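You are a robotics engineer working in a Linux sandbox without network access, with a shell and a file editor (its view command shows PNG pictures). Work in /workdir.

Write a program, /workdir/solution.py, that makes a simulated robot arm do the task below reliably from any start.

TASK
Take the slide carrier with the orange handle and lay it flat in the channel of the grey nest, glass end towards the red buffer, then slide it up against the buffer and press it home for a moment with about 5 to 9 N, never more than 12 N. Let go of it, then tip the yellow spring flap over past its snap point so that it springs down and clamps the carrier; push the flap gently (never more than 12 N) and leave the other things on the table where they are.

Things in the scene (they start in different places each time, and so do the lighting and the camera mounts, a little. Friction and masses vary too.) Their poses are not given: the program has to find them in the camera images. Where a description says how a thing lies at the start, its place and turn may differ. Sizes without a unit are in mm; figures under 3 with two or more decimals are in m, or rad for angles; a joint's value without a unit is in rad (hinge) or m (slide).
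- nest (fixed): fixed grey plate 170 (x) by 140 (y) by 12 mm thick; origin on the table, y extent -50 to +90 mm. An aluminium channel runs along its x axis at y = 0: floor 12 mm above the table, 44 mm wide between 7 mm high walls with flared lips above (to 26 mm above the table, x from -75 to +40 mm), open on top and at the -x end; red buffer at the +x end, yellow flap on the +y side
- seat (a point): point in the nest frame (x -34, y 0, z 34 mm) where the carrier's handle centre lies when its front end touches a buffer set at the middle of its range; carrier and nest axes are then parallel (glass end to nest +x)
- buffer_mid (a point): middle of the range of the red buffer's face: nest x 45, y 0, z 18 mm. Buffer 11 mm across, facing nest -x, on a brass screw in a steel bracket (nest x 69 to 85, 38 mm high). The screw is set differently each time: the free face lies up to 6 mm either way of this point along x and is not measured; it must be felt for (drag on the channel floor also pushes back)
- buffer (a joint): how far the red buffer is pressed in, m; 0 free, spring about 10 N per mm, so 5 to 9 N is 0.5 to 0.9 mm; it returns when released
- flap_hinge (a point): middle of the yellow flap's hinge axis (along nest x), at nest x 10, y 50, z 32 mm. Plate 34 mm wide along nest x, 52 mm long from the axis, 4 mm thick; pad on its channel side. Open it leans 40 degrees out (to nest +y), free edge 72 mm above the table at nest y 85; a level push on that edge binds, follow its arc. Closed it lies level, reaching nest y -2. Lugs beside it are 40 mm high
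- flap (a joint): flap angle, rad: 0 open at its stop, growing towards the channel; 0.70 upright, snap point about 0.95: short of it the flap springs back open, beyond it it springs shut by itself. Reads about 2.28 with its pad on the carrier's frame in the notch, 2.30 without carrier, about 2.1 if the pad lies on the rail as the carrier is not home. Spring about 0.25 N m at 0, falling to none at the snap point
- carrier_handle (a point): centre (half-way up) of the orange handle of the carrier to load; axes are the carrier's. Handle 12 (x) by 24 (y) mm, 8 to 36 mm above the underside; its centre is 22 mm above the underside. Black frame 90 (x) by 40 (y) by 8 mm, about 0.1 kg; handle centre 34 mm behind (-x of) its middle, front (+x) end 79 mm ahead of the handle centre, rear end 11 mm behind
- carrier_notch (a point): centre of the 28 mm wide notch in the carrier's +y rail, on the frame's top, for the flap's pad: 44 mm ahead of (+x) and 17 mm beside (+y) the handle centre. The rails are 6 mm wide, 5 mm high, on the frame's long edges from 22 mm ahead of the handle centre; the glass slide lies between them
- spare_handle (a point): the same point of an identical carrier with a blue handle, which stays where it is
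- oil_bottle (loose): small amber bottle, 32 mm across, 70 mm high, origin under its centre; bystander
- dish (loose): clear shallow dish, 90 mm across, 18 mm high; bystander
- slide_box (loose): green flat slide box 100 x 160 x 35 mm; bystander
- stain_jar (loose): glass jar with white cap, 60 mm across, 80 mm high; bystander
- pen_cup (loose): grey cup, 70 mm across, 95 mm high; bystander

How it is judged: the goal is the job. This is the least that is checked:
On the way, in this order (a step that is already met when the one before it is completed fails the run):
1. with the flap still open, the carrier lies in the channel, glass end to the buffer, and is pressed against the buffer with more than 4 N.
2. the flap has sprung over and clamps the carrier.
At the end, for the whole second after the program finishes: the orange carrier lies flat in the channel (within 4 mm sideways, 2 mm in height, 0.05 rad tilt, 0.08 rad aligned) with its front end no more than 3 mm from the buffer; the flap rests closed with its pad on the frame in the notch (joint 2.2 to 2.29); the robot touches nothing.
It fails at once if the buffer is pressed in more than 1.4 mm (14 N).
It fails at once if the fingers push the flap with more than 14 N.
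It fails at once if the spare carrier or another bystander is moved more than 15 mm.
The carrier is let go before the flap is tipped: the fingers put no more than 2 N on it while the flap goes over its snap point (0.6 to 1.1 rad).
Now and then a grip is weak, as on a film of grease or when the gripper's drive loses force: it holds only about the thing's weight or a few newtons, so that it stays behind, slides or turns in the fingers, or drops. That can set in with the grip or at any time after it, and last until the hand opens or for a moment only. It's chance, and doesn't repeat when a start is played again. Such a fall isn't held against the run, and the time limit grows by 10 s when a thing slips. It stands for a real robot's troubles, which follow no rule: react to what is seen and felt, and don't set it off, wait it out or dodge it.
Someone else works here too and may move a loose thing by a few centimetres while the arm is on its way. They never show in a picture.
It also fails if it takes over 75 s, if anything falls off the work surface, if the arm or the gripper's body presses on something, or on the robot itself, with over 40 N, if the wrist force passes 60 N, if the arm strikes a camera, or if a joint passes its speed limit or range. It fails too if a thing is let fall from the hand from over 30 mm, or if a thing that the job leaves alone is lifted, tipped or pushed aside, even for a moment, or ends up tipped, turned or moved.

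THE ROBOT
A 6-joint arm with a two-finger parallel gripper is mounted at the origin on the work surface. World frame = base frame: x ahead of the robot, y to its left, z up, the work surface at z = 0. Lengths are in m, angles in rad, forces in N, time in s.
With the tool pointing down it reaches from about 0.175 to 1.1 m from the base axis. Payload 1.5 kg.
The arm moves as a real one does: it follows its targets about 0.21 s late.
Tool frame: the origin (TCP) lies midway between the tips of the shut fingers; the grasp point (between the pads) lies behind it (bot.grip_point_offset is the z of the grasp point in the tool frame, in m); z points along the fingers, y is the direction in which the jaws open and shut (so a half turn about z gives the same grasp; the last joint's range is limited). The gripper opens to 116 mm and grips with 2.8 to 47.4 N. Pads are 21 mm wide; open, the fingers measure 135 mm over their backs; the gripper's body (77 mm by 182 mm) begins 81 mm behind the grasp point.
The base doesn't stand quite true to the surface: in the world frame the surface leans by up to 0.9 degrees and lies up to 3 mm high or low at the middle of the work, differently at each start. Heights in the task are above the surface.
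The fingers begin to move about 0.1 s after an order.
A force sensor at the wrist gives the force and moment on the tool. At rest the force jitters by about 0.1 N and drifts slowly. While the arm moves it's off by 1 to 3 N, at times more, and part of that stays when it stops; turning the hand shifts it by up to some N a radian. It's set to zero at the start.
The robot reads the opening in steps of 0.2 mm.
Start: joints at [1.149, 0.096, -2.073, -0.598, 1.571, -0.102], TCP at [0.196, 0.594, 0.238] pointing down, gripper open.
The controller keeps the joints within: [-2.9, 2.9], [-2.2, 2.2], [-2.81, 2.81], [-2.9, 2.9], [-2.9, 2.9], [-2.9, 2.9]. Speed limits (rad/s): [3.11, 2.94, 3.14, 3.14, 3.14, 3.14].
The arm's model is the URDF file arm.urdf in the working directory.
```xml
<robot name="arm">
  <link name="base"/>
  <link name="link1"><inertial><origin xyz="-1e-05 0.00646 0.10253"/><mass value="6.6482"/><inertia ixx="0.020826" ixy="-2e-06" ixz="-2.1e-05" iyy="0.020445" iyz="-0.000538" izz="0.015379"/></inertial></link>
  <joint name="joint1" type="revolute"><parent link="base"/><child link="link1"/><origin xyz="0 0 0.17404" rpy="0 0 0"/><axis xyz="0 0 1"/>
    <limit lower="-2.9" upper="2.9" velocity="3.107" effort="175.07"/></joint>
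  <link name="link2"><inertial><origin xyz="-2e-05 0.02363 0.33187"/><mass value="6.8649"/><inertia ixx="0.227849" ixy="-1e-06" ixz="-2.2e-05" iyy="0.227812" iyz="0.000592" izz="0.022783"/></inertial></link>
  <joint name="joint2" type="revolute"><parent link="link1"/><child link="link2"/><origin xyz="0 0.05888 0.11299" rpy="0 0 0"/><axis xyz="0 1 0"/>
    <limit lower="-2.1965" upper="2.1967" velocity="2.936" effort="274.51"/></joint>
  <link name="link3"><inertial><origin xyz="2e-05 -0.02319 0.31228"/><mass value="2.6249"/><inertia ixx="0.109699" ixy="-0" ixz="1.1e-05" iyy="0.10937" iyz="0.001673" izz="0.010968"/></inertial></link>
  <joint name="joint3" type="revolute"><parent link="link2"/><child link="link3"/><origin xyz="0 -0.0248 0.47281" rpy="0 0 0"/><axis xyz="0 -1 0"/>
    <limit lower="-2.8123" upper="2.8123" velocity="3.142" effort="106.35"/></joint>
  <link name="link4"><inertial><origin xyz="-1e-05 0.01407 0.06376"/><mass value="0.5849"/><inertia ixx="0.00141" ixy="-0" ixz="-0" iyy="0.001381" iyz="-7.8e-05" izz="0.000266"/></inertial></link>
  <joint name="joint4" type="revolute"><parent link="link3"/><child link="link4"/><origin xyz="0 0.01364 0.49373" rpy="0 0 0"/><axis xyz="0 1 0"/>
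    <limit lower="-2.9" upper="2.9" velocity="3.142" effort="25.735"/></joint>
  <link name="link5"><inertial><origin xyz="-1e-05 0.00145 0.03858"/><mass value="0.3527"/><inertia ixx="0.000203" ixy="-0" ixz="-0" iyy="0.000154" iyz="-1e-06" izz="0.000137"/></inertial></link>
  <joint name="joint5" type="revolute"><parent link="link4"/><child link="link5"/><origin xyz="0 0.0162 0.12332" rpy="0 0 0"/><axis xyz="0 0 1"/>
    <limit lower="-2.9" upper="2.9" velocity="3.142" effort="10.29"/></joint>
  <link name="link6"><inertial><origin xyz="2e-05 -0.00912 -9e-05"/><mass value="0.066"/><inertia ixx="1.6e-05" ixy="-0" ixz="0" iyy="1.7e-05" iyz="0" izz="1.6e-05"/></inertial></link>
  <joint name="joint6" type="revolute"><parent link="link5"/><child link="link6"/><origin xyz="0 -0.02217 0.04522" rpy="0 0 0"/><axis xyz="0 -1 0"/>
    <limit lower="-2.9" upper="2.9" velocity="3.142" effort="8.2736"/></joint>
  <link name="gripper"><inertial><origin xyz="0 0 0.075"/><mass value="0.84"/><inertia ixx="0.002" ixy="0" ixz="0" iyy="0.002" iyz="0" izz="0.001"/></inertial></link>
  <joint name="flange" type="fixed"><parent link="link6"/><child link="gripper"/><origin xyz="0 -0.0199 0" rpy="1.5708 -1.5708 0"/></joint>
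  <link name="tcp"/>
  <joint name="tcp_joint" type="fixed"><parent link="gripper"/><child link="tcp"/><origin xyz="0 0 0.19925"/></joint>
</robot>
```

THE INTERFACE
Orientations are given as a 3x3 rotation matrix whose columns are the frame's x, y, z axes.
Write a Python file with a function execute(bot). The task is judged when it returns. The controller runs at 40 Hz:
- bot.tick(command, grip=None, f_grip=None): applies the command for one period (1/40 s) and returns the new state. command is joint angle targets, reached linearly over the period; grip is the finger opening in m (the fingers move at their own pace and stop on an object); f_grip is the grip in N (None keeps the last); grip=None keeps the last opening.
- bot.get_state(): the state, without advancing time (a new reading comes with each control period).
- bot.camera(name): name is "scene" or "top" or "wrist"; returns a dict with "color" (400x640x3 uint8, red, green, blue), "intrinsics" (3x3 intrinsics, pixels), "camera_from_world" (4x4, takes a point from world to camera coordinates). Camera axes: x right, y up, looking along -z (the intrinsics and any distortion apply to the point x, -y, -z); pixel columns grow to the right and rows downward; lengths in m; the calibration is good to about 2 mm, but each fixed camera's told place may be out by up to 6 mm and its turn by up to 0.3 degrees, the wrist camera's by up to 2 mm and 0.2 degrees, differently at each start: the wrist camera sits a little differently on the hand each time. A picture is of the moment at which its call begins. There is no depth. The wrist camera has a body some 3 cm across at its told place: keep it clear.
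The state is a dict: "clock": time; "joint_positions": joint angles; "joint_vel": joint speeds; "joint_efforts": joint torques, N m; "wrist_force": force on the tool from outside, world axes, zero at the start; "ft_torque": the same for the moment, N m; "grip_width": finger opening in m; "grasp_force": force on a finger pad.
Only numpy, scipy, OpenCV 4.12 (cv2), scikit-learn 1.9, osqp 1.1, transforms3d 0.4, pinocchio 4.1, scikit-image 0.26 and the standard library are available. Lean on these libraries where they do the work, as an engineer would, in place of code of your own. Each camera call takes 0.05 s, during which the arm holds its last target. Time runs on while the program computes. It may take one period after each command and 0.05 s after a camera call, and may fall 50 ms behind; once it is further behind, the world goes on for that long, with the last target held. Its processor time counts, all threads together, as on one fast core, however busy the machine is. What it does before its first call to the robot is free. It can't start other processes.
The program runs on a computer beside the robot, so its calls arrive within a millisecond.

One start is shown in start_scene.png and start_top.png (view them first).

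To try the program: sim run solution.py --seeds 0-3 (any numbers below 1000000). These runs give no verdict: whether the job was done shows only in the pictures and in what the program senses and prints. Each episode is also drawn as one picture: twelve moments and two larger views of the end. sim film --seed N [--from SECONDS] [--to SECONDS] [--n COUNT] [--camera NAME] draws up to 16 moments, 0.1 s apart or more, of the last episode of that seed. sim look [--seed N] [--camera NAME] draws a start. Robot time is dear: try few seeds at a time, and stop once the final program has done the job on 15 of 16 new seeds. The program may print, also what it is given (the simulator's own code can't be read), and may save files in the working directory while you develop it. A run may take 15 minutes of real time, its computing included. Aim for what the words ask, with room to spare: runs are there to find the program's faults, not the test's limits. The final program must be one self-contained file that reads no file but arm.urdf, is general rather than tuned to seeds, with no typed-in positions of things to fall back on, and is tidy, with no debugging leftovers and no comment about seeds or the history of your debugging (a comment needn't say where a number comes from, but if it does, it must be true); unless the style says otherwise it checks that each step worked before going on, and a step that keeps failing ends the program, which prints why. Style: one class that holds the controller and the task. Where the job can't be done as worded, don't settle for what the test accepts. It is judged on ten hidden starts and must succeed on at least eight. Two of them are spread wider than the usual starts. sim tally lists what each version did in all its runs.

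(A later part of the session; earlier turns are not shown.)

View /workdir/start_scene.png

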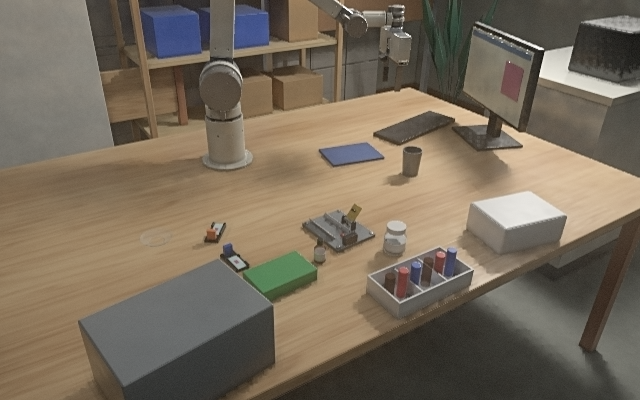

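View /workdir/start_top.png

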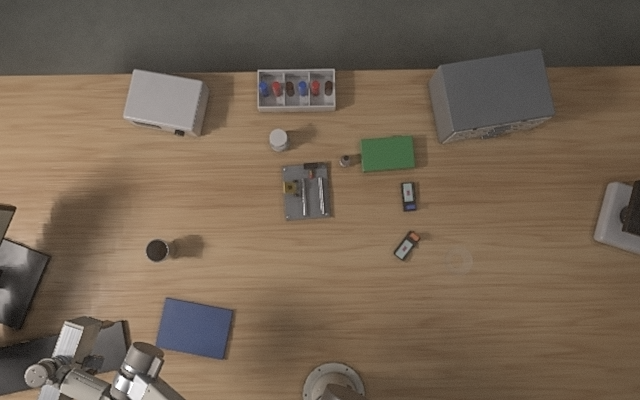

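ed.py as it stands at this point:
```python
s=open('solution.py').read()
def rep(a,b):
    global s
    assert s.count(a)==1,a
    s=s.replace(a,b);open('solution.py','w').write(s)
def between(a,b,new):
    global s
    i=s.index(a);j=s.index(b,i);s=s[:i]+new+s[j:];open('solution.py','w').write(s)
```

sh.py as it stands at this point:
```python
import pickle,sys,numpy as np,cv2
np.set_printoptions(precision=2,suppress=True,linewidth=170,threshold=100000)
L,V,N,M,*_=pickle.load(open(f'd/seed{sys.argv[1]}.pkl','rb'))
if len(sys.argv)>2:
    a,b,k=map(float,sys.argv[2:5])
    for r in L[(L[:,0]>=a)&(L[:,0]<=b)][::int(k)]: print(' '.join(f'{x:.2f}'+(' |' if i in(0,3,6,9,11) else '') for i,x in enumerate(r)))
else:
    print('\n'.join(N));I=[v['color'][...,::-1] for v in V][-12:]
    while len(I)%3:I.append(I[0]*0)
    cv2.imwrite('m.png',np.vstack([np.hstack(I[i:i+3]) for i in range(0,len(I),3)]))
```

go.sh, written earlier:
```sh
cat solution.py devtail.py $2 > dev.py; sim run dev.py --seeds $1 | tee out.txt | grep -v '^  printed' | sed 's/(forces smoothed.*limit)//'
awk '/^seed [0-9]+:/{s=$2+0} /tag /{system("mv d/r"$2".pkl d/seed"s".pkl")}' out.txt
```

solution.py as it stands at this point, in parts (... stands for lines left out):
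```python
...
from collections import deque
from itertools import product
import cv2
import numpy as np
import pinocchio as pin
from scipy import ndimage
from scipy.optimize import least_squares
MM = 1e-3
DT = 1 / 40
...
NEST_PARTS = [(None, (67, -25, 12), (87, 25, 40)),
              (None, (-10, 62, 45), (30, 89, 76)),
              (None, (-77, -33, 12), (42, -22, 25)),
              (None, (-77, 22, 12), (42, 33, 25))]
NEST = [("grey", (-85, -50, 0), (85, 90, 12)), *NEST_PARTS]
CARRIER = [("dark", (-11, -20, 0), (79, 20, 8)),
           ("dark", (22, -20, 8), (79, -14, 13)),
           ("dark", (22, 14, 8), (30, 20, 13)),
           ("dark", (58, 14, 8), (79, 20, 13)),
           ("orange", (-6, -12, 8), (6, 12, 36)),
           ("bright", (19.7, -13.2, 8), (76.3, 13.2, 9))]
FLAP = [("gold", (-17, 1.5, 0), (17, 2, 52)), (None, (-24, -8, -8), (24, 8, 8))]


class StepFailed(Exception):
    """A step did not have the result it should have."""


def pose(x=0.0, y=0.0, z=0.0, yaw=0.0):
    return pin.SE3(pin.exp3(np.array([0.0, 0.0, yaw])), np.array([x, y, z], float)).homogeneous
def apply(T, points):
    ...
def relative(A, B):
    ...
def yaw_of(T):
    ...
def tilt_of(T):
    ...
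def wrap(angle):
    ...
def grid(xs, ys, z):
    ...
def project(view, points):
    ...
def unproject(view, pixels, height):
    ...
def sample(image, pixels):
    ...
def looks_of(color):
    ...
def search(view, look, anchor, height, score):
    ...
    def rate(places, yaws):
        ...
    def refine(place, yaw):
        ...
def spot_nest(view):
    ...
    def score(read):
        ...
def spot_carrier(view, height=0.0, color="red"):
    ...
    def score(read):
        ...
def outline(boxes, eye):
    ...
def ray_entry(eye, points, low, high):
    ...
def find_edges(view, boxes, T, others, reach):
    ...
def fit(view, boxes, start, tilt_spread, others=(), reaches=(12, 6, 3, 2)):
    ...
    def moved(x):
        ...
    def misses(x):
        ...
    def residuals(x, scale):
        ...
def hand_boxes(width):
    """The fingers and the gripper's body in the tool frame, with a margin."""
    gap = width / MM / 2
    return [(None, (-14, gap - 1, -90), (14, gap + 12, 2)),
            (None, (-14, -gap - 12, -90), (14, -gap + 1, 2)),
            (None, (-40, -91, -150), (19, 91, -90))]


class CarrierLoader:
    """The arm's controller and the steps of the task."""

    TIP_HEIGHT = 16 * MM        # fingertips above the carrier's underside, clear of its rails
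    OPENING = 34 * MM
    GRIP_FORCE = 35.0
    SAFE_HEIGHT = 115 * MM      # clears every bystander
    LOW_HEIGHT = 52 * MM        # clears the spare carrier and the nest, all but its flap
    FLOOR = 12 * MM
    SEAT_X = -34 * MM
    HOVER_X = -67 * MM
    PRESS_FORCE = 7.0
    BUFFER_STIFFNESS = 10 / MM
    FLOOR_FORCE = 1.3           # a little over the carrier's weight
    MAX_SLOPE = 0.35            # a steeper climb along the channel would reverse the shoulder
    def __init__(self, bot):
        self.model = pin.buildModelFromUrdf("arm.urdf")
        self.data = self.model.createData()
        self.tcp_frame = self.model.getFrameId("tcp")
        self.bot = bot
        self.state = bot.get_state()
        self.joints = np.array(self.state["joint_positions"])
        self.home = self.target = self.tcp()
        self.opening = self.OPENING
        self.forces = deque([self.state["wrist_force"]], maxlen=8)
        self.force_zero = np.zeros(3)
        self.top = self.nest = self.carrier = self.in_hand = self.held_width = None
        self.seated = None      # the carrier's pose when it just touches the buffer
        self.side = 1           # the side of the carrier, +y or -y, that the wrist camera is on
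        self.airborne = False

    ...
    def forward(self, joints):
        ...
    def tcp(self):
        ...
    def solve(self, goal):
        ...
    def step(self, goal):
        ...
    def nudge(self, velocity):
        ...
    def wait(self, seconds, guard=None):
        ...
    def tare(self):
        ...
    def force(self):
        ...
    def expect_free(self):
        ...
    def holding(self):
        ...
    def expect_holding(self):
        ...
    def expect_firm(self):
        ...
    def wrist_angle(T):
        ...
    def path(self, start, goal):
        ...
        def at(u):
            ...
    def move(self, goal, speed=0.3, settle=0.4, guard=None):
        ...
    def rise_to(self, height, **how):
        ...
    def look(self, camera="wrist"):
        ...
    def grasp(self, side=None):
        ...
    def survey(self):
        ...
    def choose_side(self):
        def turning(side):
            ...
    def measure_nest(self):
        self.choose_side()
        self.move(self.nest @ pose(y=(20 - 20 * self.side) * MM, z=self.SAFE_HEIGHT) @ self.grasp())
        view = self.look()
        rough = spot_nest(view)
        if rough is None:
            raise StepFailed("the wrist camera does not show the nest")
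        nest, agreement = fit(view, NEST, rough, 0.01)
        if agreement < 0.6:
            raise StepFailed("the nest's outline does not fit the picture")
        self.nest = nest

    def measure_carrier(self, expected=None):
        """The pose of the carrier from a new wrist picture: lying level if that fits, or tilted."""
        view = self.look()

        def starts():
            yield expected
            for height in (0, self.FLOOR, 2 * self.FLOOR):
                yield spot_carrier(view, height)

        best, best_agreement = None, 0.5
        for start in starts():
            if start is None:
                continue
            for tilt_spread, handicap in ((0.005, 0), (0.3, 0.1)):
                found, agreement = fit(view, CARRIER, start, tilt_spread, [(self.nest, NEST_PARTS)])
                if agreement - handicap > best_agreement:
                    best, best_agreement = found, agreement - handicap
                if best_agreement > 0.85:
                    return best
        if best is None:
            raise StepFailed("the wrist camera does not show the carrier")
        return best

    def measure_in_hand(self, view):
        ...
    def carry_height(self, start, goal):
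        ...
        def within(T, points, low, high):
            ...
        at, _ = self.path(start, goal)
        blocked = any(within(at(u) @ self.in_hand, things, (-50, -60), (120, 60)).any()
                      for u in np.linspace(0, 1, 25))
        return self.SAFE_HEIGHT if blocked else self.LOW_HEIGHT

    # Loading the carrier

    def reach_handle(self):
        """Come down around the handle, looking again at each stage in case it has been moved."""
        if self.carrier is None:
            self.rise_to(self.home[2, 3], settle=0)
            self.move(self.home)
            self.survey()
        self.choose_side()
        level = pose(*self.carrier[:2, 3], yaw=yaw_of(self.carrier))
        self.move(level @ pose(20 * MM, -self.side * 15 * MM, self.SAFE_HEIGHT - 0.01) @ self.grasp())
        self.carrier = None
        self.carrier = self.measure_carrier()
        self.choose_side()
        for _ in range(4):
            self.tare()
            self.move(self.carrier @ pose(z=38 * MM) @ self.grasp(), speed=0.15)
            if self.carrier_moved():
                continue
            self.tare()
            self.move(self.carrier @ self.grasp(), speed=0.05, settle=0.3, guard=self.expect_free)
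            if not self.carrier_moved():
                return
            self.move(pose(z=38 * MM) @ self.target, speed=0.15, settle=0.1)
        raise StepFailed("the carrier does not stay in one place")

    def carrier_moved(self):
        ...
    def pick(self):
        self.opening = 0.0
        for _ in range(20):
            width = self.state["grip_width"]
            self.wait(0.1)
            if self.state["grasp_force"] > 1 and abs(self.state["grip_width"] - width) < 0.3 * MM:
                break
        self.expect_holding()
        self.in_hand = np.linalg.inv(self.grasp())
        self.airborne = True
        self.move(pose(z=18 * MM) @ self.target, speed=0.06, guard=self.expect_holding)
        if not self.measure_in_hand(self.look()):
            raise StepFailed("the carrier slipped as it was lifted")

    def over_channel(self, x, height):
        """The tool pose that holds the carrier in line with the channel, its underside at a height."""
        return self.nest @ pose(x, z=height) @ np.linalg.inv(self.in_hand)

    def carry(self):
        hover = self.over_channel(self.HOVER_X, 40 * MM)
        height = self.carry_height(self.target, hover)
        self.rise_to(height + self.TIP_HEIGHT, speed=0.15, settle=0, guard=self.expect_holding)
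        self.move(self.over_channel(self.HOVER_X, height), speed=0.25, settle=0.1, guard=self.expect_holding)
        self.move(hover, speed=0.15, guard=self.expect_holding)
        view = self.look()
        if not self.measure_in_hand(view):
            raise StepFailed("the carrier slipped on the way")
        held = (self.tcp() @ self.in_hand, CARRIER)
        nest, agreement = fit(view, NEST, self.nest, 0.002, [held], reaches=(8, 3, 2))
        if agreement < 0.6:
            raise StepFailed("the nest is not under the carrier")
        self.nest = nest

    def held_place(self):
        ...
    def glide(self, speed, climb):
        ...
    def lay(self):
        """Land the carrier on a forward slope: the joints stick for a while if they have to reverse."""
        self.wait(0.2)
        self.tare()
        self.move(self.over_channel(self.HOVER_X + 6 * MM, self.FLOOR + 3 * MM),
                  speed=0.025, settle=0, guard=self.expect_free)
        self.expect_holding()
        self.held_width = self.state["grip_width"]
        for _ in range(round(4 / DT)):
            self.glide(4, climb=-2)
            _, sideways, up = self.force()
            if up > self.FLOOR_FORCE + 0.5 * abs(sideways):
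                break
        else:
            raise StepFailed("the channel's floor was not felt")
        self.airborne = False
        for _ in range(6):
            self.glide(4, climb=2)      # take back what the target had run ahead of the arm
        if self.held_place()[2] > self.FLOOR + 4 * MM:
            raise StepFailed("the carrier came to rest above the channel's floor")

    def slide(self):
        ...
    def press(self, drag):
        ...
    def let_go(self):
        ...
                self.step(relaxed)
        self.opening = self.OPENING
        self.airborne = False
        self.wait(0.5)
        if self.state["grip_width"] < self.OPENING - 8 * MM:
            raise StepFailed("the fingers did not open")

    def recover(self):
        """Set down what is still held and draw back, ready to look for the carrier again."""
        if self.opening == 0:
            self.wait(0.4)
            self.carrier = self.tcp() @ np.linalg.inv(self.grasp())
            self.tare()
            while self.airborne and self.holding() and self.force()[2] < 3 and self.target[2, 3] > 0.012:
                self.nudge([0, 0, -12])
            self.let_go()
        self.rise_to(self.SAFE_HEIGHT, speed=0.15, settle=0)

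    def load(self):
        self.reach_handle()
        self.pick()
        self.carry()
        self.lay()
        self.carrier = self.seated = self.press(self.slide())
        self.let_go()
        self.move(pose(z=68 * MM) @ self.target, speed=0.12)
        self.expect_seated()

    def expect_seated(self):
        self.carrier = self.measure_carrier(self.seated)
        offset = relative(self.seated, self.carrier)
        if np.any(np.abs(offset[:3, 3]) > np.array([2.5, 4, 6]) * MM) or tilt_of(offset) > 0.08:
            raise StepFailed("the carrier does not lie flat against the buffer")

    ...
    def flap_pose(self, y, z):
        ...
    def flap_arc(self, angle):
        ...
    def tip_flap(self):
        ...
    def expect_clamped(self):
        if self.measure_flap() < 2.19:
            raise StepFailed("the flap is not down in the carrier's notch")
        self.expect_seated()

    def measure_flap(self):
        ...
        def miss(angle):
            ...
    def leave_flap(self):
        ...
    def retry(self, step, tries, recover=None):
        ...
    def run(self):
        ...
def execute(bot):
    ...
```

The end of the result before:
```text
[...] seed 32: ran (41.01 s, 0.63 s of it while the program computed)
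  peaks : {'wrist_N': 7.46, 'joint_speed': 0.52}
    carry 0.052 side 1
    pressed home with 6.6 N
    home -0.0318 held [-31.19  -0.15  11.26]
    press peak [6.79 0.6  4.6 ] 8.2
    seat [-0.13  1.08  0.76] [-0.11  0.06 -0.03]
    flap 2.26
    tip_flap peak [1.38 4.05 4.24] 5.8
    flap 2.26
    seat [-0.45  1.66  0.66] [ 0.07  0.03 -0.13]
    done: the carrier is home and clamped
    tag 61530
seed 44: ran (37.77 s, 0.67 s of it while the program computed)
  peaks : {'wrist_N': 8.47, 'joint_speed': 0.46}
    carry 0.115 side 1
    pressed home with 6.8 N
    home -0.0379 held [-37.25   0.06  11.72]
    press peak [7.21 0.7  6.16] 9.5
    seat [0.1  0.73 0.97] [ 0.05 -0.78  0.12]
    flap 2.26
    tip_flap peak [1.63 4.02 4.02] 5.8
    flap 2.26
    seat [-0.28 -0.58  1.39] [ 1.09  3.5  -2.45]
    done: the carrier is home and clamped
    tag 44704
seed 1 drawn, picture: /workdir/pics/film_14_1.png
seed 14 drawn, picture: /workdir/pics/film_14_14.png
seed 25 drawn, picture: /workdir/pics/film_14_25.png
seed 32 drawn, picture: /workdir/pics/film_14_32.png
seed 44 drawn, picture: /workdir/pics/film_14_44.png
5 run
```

```bash
cd /workdir; python - <<'E'
from ed import *
rep("LOW_HEIGHT = 52 * MM","LOW_HEIGHT = 58 * MM")
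rep('''(None, (-24, -8, -8), (24, 8, 8))]
''','''(None, (-24, -8, -8), (24, 8, 8))]
SHUT_FLAP = [(None, (-10, -5, 28), (30, 50, 36))]
''')
rep("def measure_carrier(self, expected=None):","def measure_carrier(self, expected=None, cover=()):")
rep("        view = self.look()\n\n        def starts","        view = self.look()\n        hiding = [(self.nest, [*NEST_PARTS, *cover])]\n\n        def starts")
rep("tilt_spread, [(self.nest, NEST_PARTS)])","tilt_spread, hiding)")
rep("if agreement - handicap > best_agreement:","if agreement - handicap > best_agreement and tilt_of(found) < 0.7:")
rep("def expect_seated(self):","def expect_seated(self, cover=()):")
rep("self.measure_carrier(self.seated)","self.measure_carrier(self.seated, cover)")
rep('''notch")
        self.expect_seated()''','''notch")
        self.expect_seated(SHUT_FLAP)''')
rep('''> 8:
            raise''','''> 8:
            self.support = None
            self.step(self.tcp())
            raise''')
rep("        self.airborne = False\n\n    # Arm","        self.support = None     # while the carrier is in the air, the height it can be set down at\n\n    # Arm")
rep("        self.airborne = False\n        for _","        self.support = None\n        for _")
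rep("        self.airborne = False\n        self.wait","        self.support = None\n        self.wait")
between("        for _ in range(4):\n            self.tare()","            if not self.carrier_moved",'''        for _ in range(4):
            self.move(pose(z=38 * MM) @ self.handle_pose(), speed=0.15)
            if self.carrier_moved():
                continue
            self.tare()
            self.move(self.handle_pose(), speed=0.04, settle=0.3, guard=self.expect_free)
''')
rep('''    def reach_handle(self):''','''    def in_channel(self):
        place = relative(self.nest, self.carrier)
        return abs(place[0, 3]) < 0.1 and abs(place[1, 3]) < 6 * MM and abs(yaw_of(place)) < 0.15

    def handle_pose(self):
        """Where to grip. In the channel the jaws shut off centre, drawing the carrier off the buffer."""
        return self.carrier @ pose(-5 * MM if self.in_channel() else 0) @ self.grasp()

    def reach_handle(self):''')
between("        self.expect_holding()\n        self.in_hand","    def over_channel",'''        self.wait(0.1)
        self.expect_holding()
        self.held_width = self.state["grip_width"]
        self.expect_firm()
        self.in_hand = np.linalg.inv(self.grasp())
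        self.support = self.carrier[2, 3]
        back = self.nest[:3, 0] * (-8 * MM if self.in_channel() else 0)
        self.move(pose(*back[:2], 18 * MM) @ self.target, speed=0.06, guard=self.expect_holding)
        if not self.measure_in_hand(self.look()):
            raise StepFailed("the carrier slipped as it was lifted")
        self.expect_firm()

''')
between("        height = self.carry_height","        self.move(hover",'''        self.support = self.nest[2, 3] + self.FLOOR
        if not self.in_channel():
            height = self.carry_height(self.target, hover)
            self.rise_to(height + self.TIP_HEIGHT, speed=0.15, settle=0, guard=self.expect_holding)
            self.move(self.over_channel(self.HOVER_X, height), speed=0.25, settle=0.1,
                      guard=self.expect_holding)
''')
between("            self.tare()\n            while self.airborne","            self.let_go()\n        self.rise",'''            if self.support is not None:
                self.set_down()
''')
rep('''    def recover(self):''','''    def set_down(self):
        self.tare()
        while self.holding() and self.force()[2] < 2:
            underside = apply(self.tcp() @ self.in_hand, grid([-11, 79], [-20, 20], 0))
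            gap = (underside[:, 2].min() - self.support) / MM
            if gap < -6:
                break
            self.nudge([0, 0, -np.interp(gap, [4, 12], [4, 12])])

    def recover(self):''')
E
grep -n airborne solution.py
cat > fault.py <<'E'

FAULTS={32464:('press',0.25,'weak'),43969:('carry',2.2,'drop'),15797:('lay',0.1,'drop'),643:('pick',0.8,'weak')}
class FB:
    def __init__(s,b): s.b=b;s.done=False;s.t=None
    def __getattr__(s,n): return getattr(s.b,n)
    def tick(s,q,grip=None,f_grip=None):
        tag=int(abs(VIEWS[0]['camera_from_world'][0,3])*1e7)%100000
        n,dt,k=FAULTS[tag];t=[t for m,t in MARK if m==n]
        if t and not s.done and s.b.get_state()['clock']>t[0]+dt:
            if grip>0.02:s.done=True
            elif k=='weak':f_grip=2.8
            else:grip=max(grip,0.0135)
        return s.b.tick(q,grip=grip,f_grip=f_grip)
_ex=execute
def execute(bot):_ex(FB(bot))
E
bash go.sh 0,1,2,14 fault.py
```

```text
seed 0: ran (60.41 s, 1.21 s of it while the program computed)
  peaks : {'wrist_N': 7.31, 'joint_speed': 0.28}
    carry 0.058 side 1
    load at 25.1 s: the grip has gone slack
    pressed home with 6.7 N
    home -0.0298 held [-29.16  -0.05  12.15]
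    press peak [7.06 0.73 3.86] 8.0
    seat [-0.34  0.73  1.01] [-0.14  0.04  0.25]
    flap 2.28
    tip_flap peak [2.88 3.95 3.98] 6.0
    flap 2.28
    seat [-1.    0.59 -0.17] [ 0.04 -0.05 -0.31]
    done: the carrier is home and clamped
    tag 32464
seed 1: ran (29.92 s, 0.42 s of it while the program computed)
  peaks : {'wrist_N': 1.34, 'joint_speed': 0.42}
    carry 0.115 side 1
    load at 14.2 s: the carrier slipped on the way
    load at 22.6 s: the wrist camera does not show the carrier
    load at 26.7 s: the top camera does not show the nest and an upright orange carrier
    load at 28.2 s: the top camera does not show the nest and an upright orange carrier
    giving up: the top camera does not show the nest and an upright orange carrier
    tag 43969
seed 2: ran (50.34 s, 0.87 s of it while the program computed)
  peaks : {'wrist_N': 8.05, 'joint_speed': 0.49}; upsets: ['carrier was moved 19 mm at 3.8 s']
    carry 0.058 side 1
    load at 14.1 s: the grip has gone slack
    pressed home with 7.0 N
    home -0.0328 held [-32.11  -0.12  12.19]
    press peak [7.31 0.73 4.61] 8.6
    seat [0.02 0.33 0.78] [-0.07  0.02  0.25]
    flap 2.24
    tip_flap peak [1.72 4.33 3.91] 5.9
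    flap 2.26
    seat [-0.31  0.72  0.14] [ 0.08 -0.01  0.18]
    done: the carrier is home and clamped
    tag 15797
seed 14: ran (53.58 s, 0.58 s of it while the program computed)
  peaks : {'wrist_N': 8.72, 'joint_speed': 0.53}
    load at 12.4 s: the grip has gone slack
    carry 0.058 side 1
    pressed home with 6.9 N
    home -0.0323 held [-31.57   0.01  11.28]
    press peak [7.2  0.81 6.25] 9.5
    seat [0.1  0.82 0.05] [-0.21  0.05 -0.08]
    flap 2.26
    tip_flap peak [1.72 3.55 4.36] 5.5
    flap 2.26
    seat [-0.53  0.87 -0.38] [ 0.08  0.04 -0.36]
    done: the carrier is home and clamped
    tag 643
seed 0 drawn, picture: /workdir/pics/film_18_0.png
seed 1 drawn, picture: /workdir/pics/film_18_1.png
seed 2 drawn, picture: /workdir/pics/film_18_2.png
seed 14 drawn, picture: /workdir/pics/film_18_14.png
4 run
```

```bash
cd /workdir; python sh.py 1 | tail -32; python sh.py 1 11 22 12; sim film --seed 1 --from 11 --to 23 --n 12 --camera wrist
```

View /workdir/m.png

```text
  v3 fit dark 0.005 [ 628.18 -196.44   -1.86] [  0.19   0.41 -79.49] q=0.99
  in nest [ -86.91 -304.35    6.47] [  0.24   1.33 -94.76]
measure_carrier 8.28 side 1
  v4 fit dark 0.005 [ 627.96 -196.52   -1.84] [  0.28   0.53 -79.46] q=1.00
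  in nest [ -87.14 -304.37    6.49] [  0.36   1.42 -94.73]
pick 8.28 side 1
measure_in_hand 9.98 side 1
  v5 fit dark 0.005 [ 628.62 -195.79   16.23] [  0.21   0.52 -79.22] q=0.99
  inhand [-1.33 -0.55 -0.41] [-0.04  0.12  0.27]
carry 9.98 side 1
carry_height 9.98 side 1
  v5 search red [ 621.73 -188.86    0.  ] [  0.     0.   -79.08] 0.690
  v5 search blue [ 447.67 -129.93    0.  ] [  0.     0.   -18.64] 0.743
  -> 0.115
measure_in_hand 14.18 side 1
  v6 fit dark 0.005 [571.21 106.49  38.48] [ 0.23 -0.93 15.65] q=0.23
  v6 fit dark 0.3 [586.9   92.57  31.39] [ 18.9  -14.46  22.27] q=0.11
  inhand [-1.33 -0.55 -0.41] [-0.04  0.12  0.27]
recover 14.18 side 1
let_go 19.63 side 1
reach_handle 21.81 side 1
measure_carrier 22.63 side 1
  v7 search red [676.53 139.28   0.  ] [   0.      0.   -155.07] 0.046
  v7 search red [672.81 136.32  12.  ] [   0.      0.   -162.29] 0.048
  v7 search red [669.58 137.37  24.  ] [  0.     0.   -85.02] 0.044
recover 22.63 side 1
reach_handle 23.12 side 1
  v8 search red [932.92  55.62   0.  ] [   0.      0.   -114.43] 0.120
recover 26.72 side 1
reach_handle 27.12 side 1
  v9 search red [933.13  55.56   0.  ] [   0.      0.   -114.86] 0.117
recover 28.22 side 1
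11.01 | -86.94 -301.99 138.46 | -90.65 -299.45 118.85 | -0.49 -0.19 -0.15 | 11.93 34.97 | 0.02 0.03 -0.01
11.31 | -86.66 -298.05 139.20 | -87.58 -301.55 137.45 | -0.06 0.00 -0.59 | 11.93 34.97 | -0.02 0.01 -0.01
11.61 | -83.75 -256.63 138.12 | -83.25 -289.58 141.49 | -0.75 -0.52 -0.54 | 11.93 34.97 | -0.05 0.01 -0.01
11.91 | -77.74 -171.21 135.89 | -79.51 -231.27 139.29 | -0.12 0.27 1.70 | 11.93 34.97 | -0.02 0.02 0.00
12.21 | -71.07 -76.50 133.42 | -72.62 -139.74 136.93 | 2.81 -0.15 1.22 | 11.93 34.97 | 0.01 0.03 -0.00
12.51 | -66.70 -14.43 131.80 | -66.43 -53.84 135.02 | 2.65 1.27 1.83 | 13.48 0.00 | 0.03 -0.01 -0.00
12.81 | -65.65 0.50 131.41 | -62.90 -8.25 134.32 | 4.45 0.62 0.26 | 13.48 0.00 | 0.02 -0.01 -0.02
13.11 | -65.65 0.51 126.72 | -65.55 -0.41 131.59 | 4.78 0.99 -0.07 | 13.48 0.00 | 0.00 0.02 -0.02
13.41 | -65.65 0.51 85.71 | -63.91 -0.12 117.58 | 4.67 0.67 -0.21 | 13.48 0.00 | -0.01 0.01 -0.01
13.71 | -65.65 0.51 56.86 | -66.04 0.33 72.49 | 4.83 0.02 -0.83 | 13.48 0.00 | -0.01 -0.00 -0.02
14.01 | -65.65 0.51 56.41 | -65.71 0.43 57.64 | 4.83 0.62 -0.04 | 13.48 0.00 | -0.02 -0.01 -0.03
14.36 | -65.65 0.51 56.41 | -65.42 0.52 56.91 | 4.60 0.67 0.12 | 13.48 0.00 | 0.01 -0.01 -0.02
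14.66 | -65.65 0.51 56.11 | -65.56 0.56 56.51 | 0.08 -0.13 0.04 | 13.48 0.00 | -0.01 -0.00 -0.01
14.96 | -65.65 0.51 52.51 | -65.49 0.52 54.88 | -0.17 -0.16 0.07 | 13.48 0.00 | -0.01 0.00 -0.01
15.26 | -65.65 0.51 48.91 | -65.48 0.46 51.33 | 0.03 -0.07 -0.10 | 13.48 0.00 | -0.02 -0.00 -0.02
15.56 | -65.65 0.51 45.31 | -65.43 0.39 47.80 | 0.05 -0.21 0.11 | 13.48 0.00 | -0.00 0.00 -0.02
15.86 | -65.65 0.51 41.71 | -66.14 0.47 43.78 | -0.13 -0.22 -0.01 | 13.48 0.00 | -0.01 -0.01 -0.02
16.16 | -65.65 0.51 38.12 | -66.16 0.96 40.15 | -0.27 -0.14 0.13 | 13.48 0.00 | -0.01 -0.00 -0.02
16.46 | -65.65 0.51 35.22 | -66.28 0.93 36.66 | 0.10 -0.23 0.10 | 13.48 0.00 | -0.01 -0.00 -0.02
16.76 | -65.65 0.51 33.26 | -66.39 0.91 34.06 | 0.01 -0.03 0.32 | 13.48 0.00 | -0.01 -0.00 -0.01
17.06 | -65.65 0.51 31.93 | -66.47 0.90 32.31 | 0.00 -0.28 0.21 | 13.48 0.00 | -0.01 -0.01 -0.02
17.36 | -65.65 0.51 30.73 | -66.53 0.88 31.02 | 0.01 -0.34 -0.11 | 13.48 0.00 | -0.00 -0.00 -0.02
17.66 | -65.65 0.51 29.53 | -66.61 0.88 29.77 | -0.00 -0.12 0.09 | 13.48 0.00 | -0.01 0.00 -0.02
17.96 | -65.65 0.51 28.33 | -65.74 0.68 29.05 | 0.32 0.12 0.05 | 13.48 0.00 | -0.01 -0.01 -0.01
18.26 | -65.65 0.51 27.13 | -65.61 0.55 27.93 | 0.14 -0.24 0.34 | 13.48 0.00 | -0.01 -0.01 -0.02
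18.56 | -65.65 0.51 25.93 | -65.70 0.55 26.69 | -0.18 -0.27 0.38 | 13.48 0.00 | -0.01 0.01 -0.02
18.86 | -65.65 0.51 24.73 | -65.78 0.54 25.44 | 0.06 -0.23 0.28 | 13.48 0.00 | -0.01 -0.01 -0.02
19.16 | -65.65 0.51 23.53 | -65.89 0.55 24.18 | -0.09 -0.65 0.07 | 13.48 0.00 | -0.01 0.00 -0.03
19.46 | -65.65 0.51 22.33 | -65.19 0.38 23.37 | 0.31 -0.52 0.16 | 13.48 0.00 | -0.02 0.00 -0.02
19.76 | -65.26 0.38 22.63 | -65.34 0.39 22.23 | -0.03 -0.40 0.03 | 13.48 0.00 | -0.01 -0.00 -0.02
20.06 | -65.26 0.38 22.63 | -65.33 0.39 22.23 | -0.07 -0.35 0.13 | 16.13 0.00 | -0.01 -0.00 -0.01
20.36 | -65.26 0.38 22.63 | -65.33 0.39 22.24 | -0.08 -0.35 0.04 | 19.23 0.00 | -0.01 -0.00 -0.02
20.66 | -65.26 0.38 22.63 | -65.34 0.39 22.23 | -0.03 -0.45 0.08 | 33.59 0.00 | -0.01 0.00 -0.01
20.96 | -65.26 0.41 24.28 | -65.34 0.40 22.23 | -0.01 -0.43 0.04 | 34.03 0.00 | -0.01 0.00 -0.01
21.26 | -65.29 1.01 59.02 | -65.17 0.53 32.20 | -0.61 0.04 -1.25 | 34.03 0.00 | -0.02 0.01 -0.02
21.56 | -65.33 1.84 107.57 | -65.32 1.33 77.65 | -1.06 -0.15 0.14 | 34.03 0.00 | -0.01 0.01 -0.02
21.86 | -65.07 1.82 118.20 | -64.56 1.79 114.18 | 0.11 -0.36 1.15 | 34.03 0.00 | -0.02 -0.00 -0.02
picture: /workdir/pics/part_0_1.png
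```

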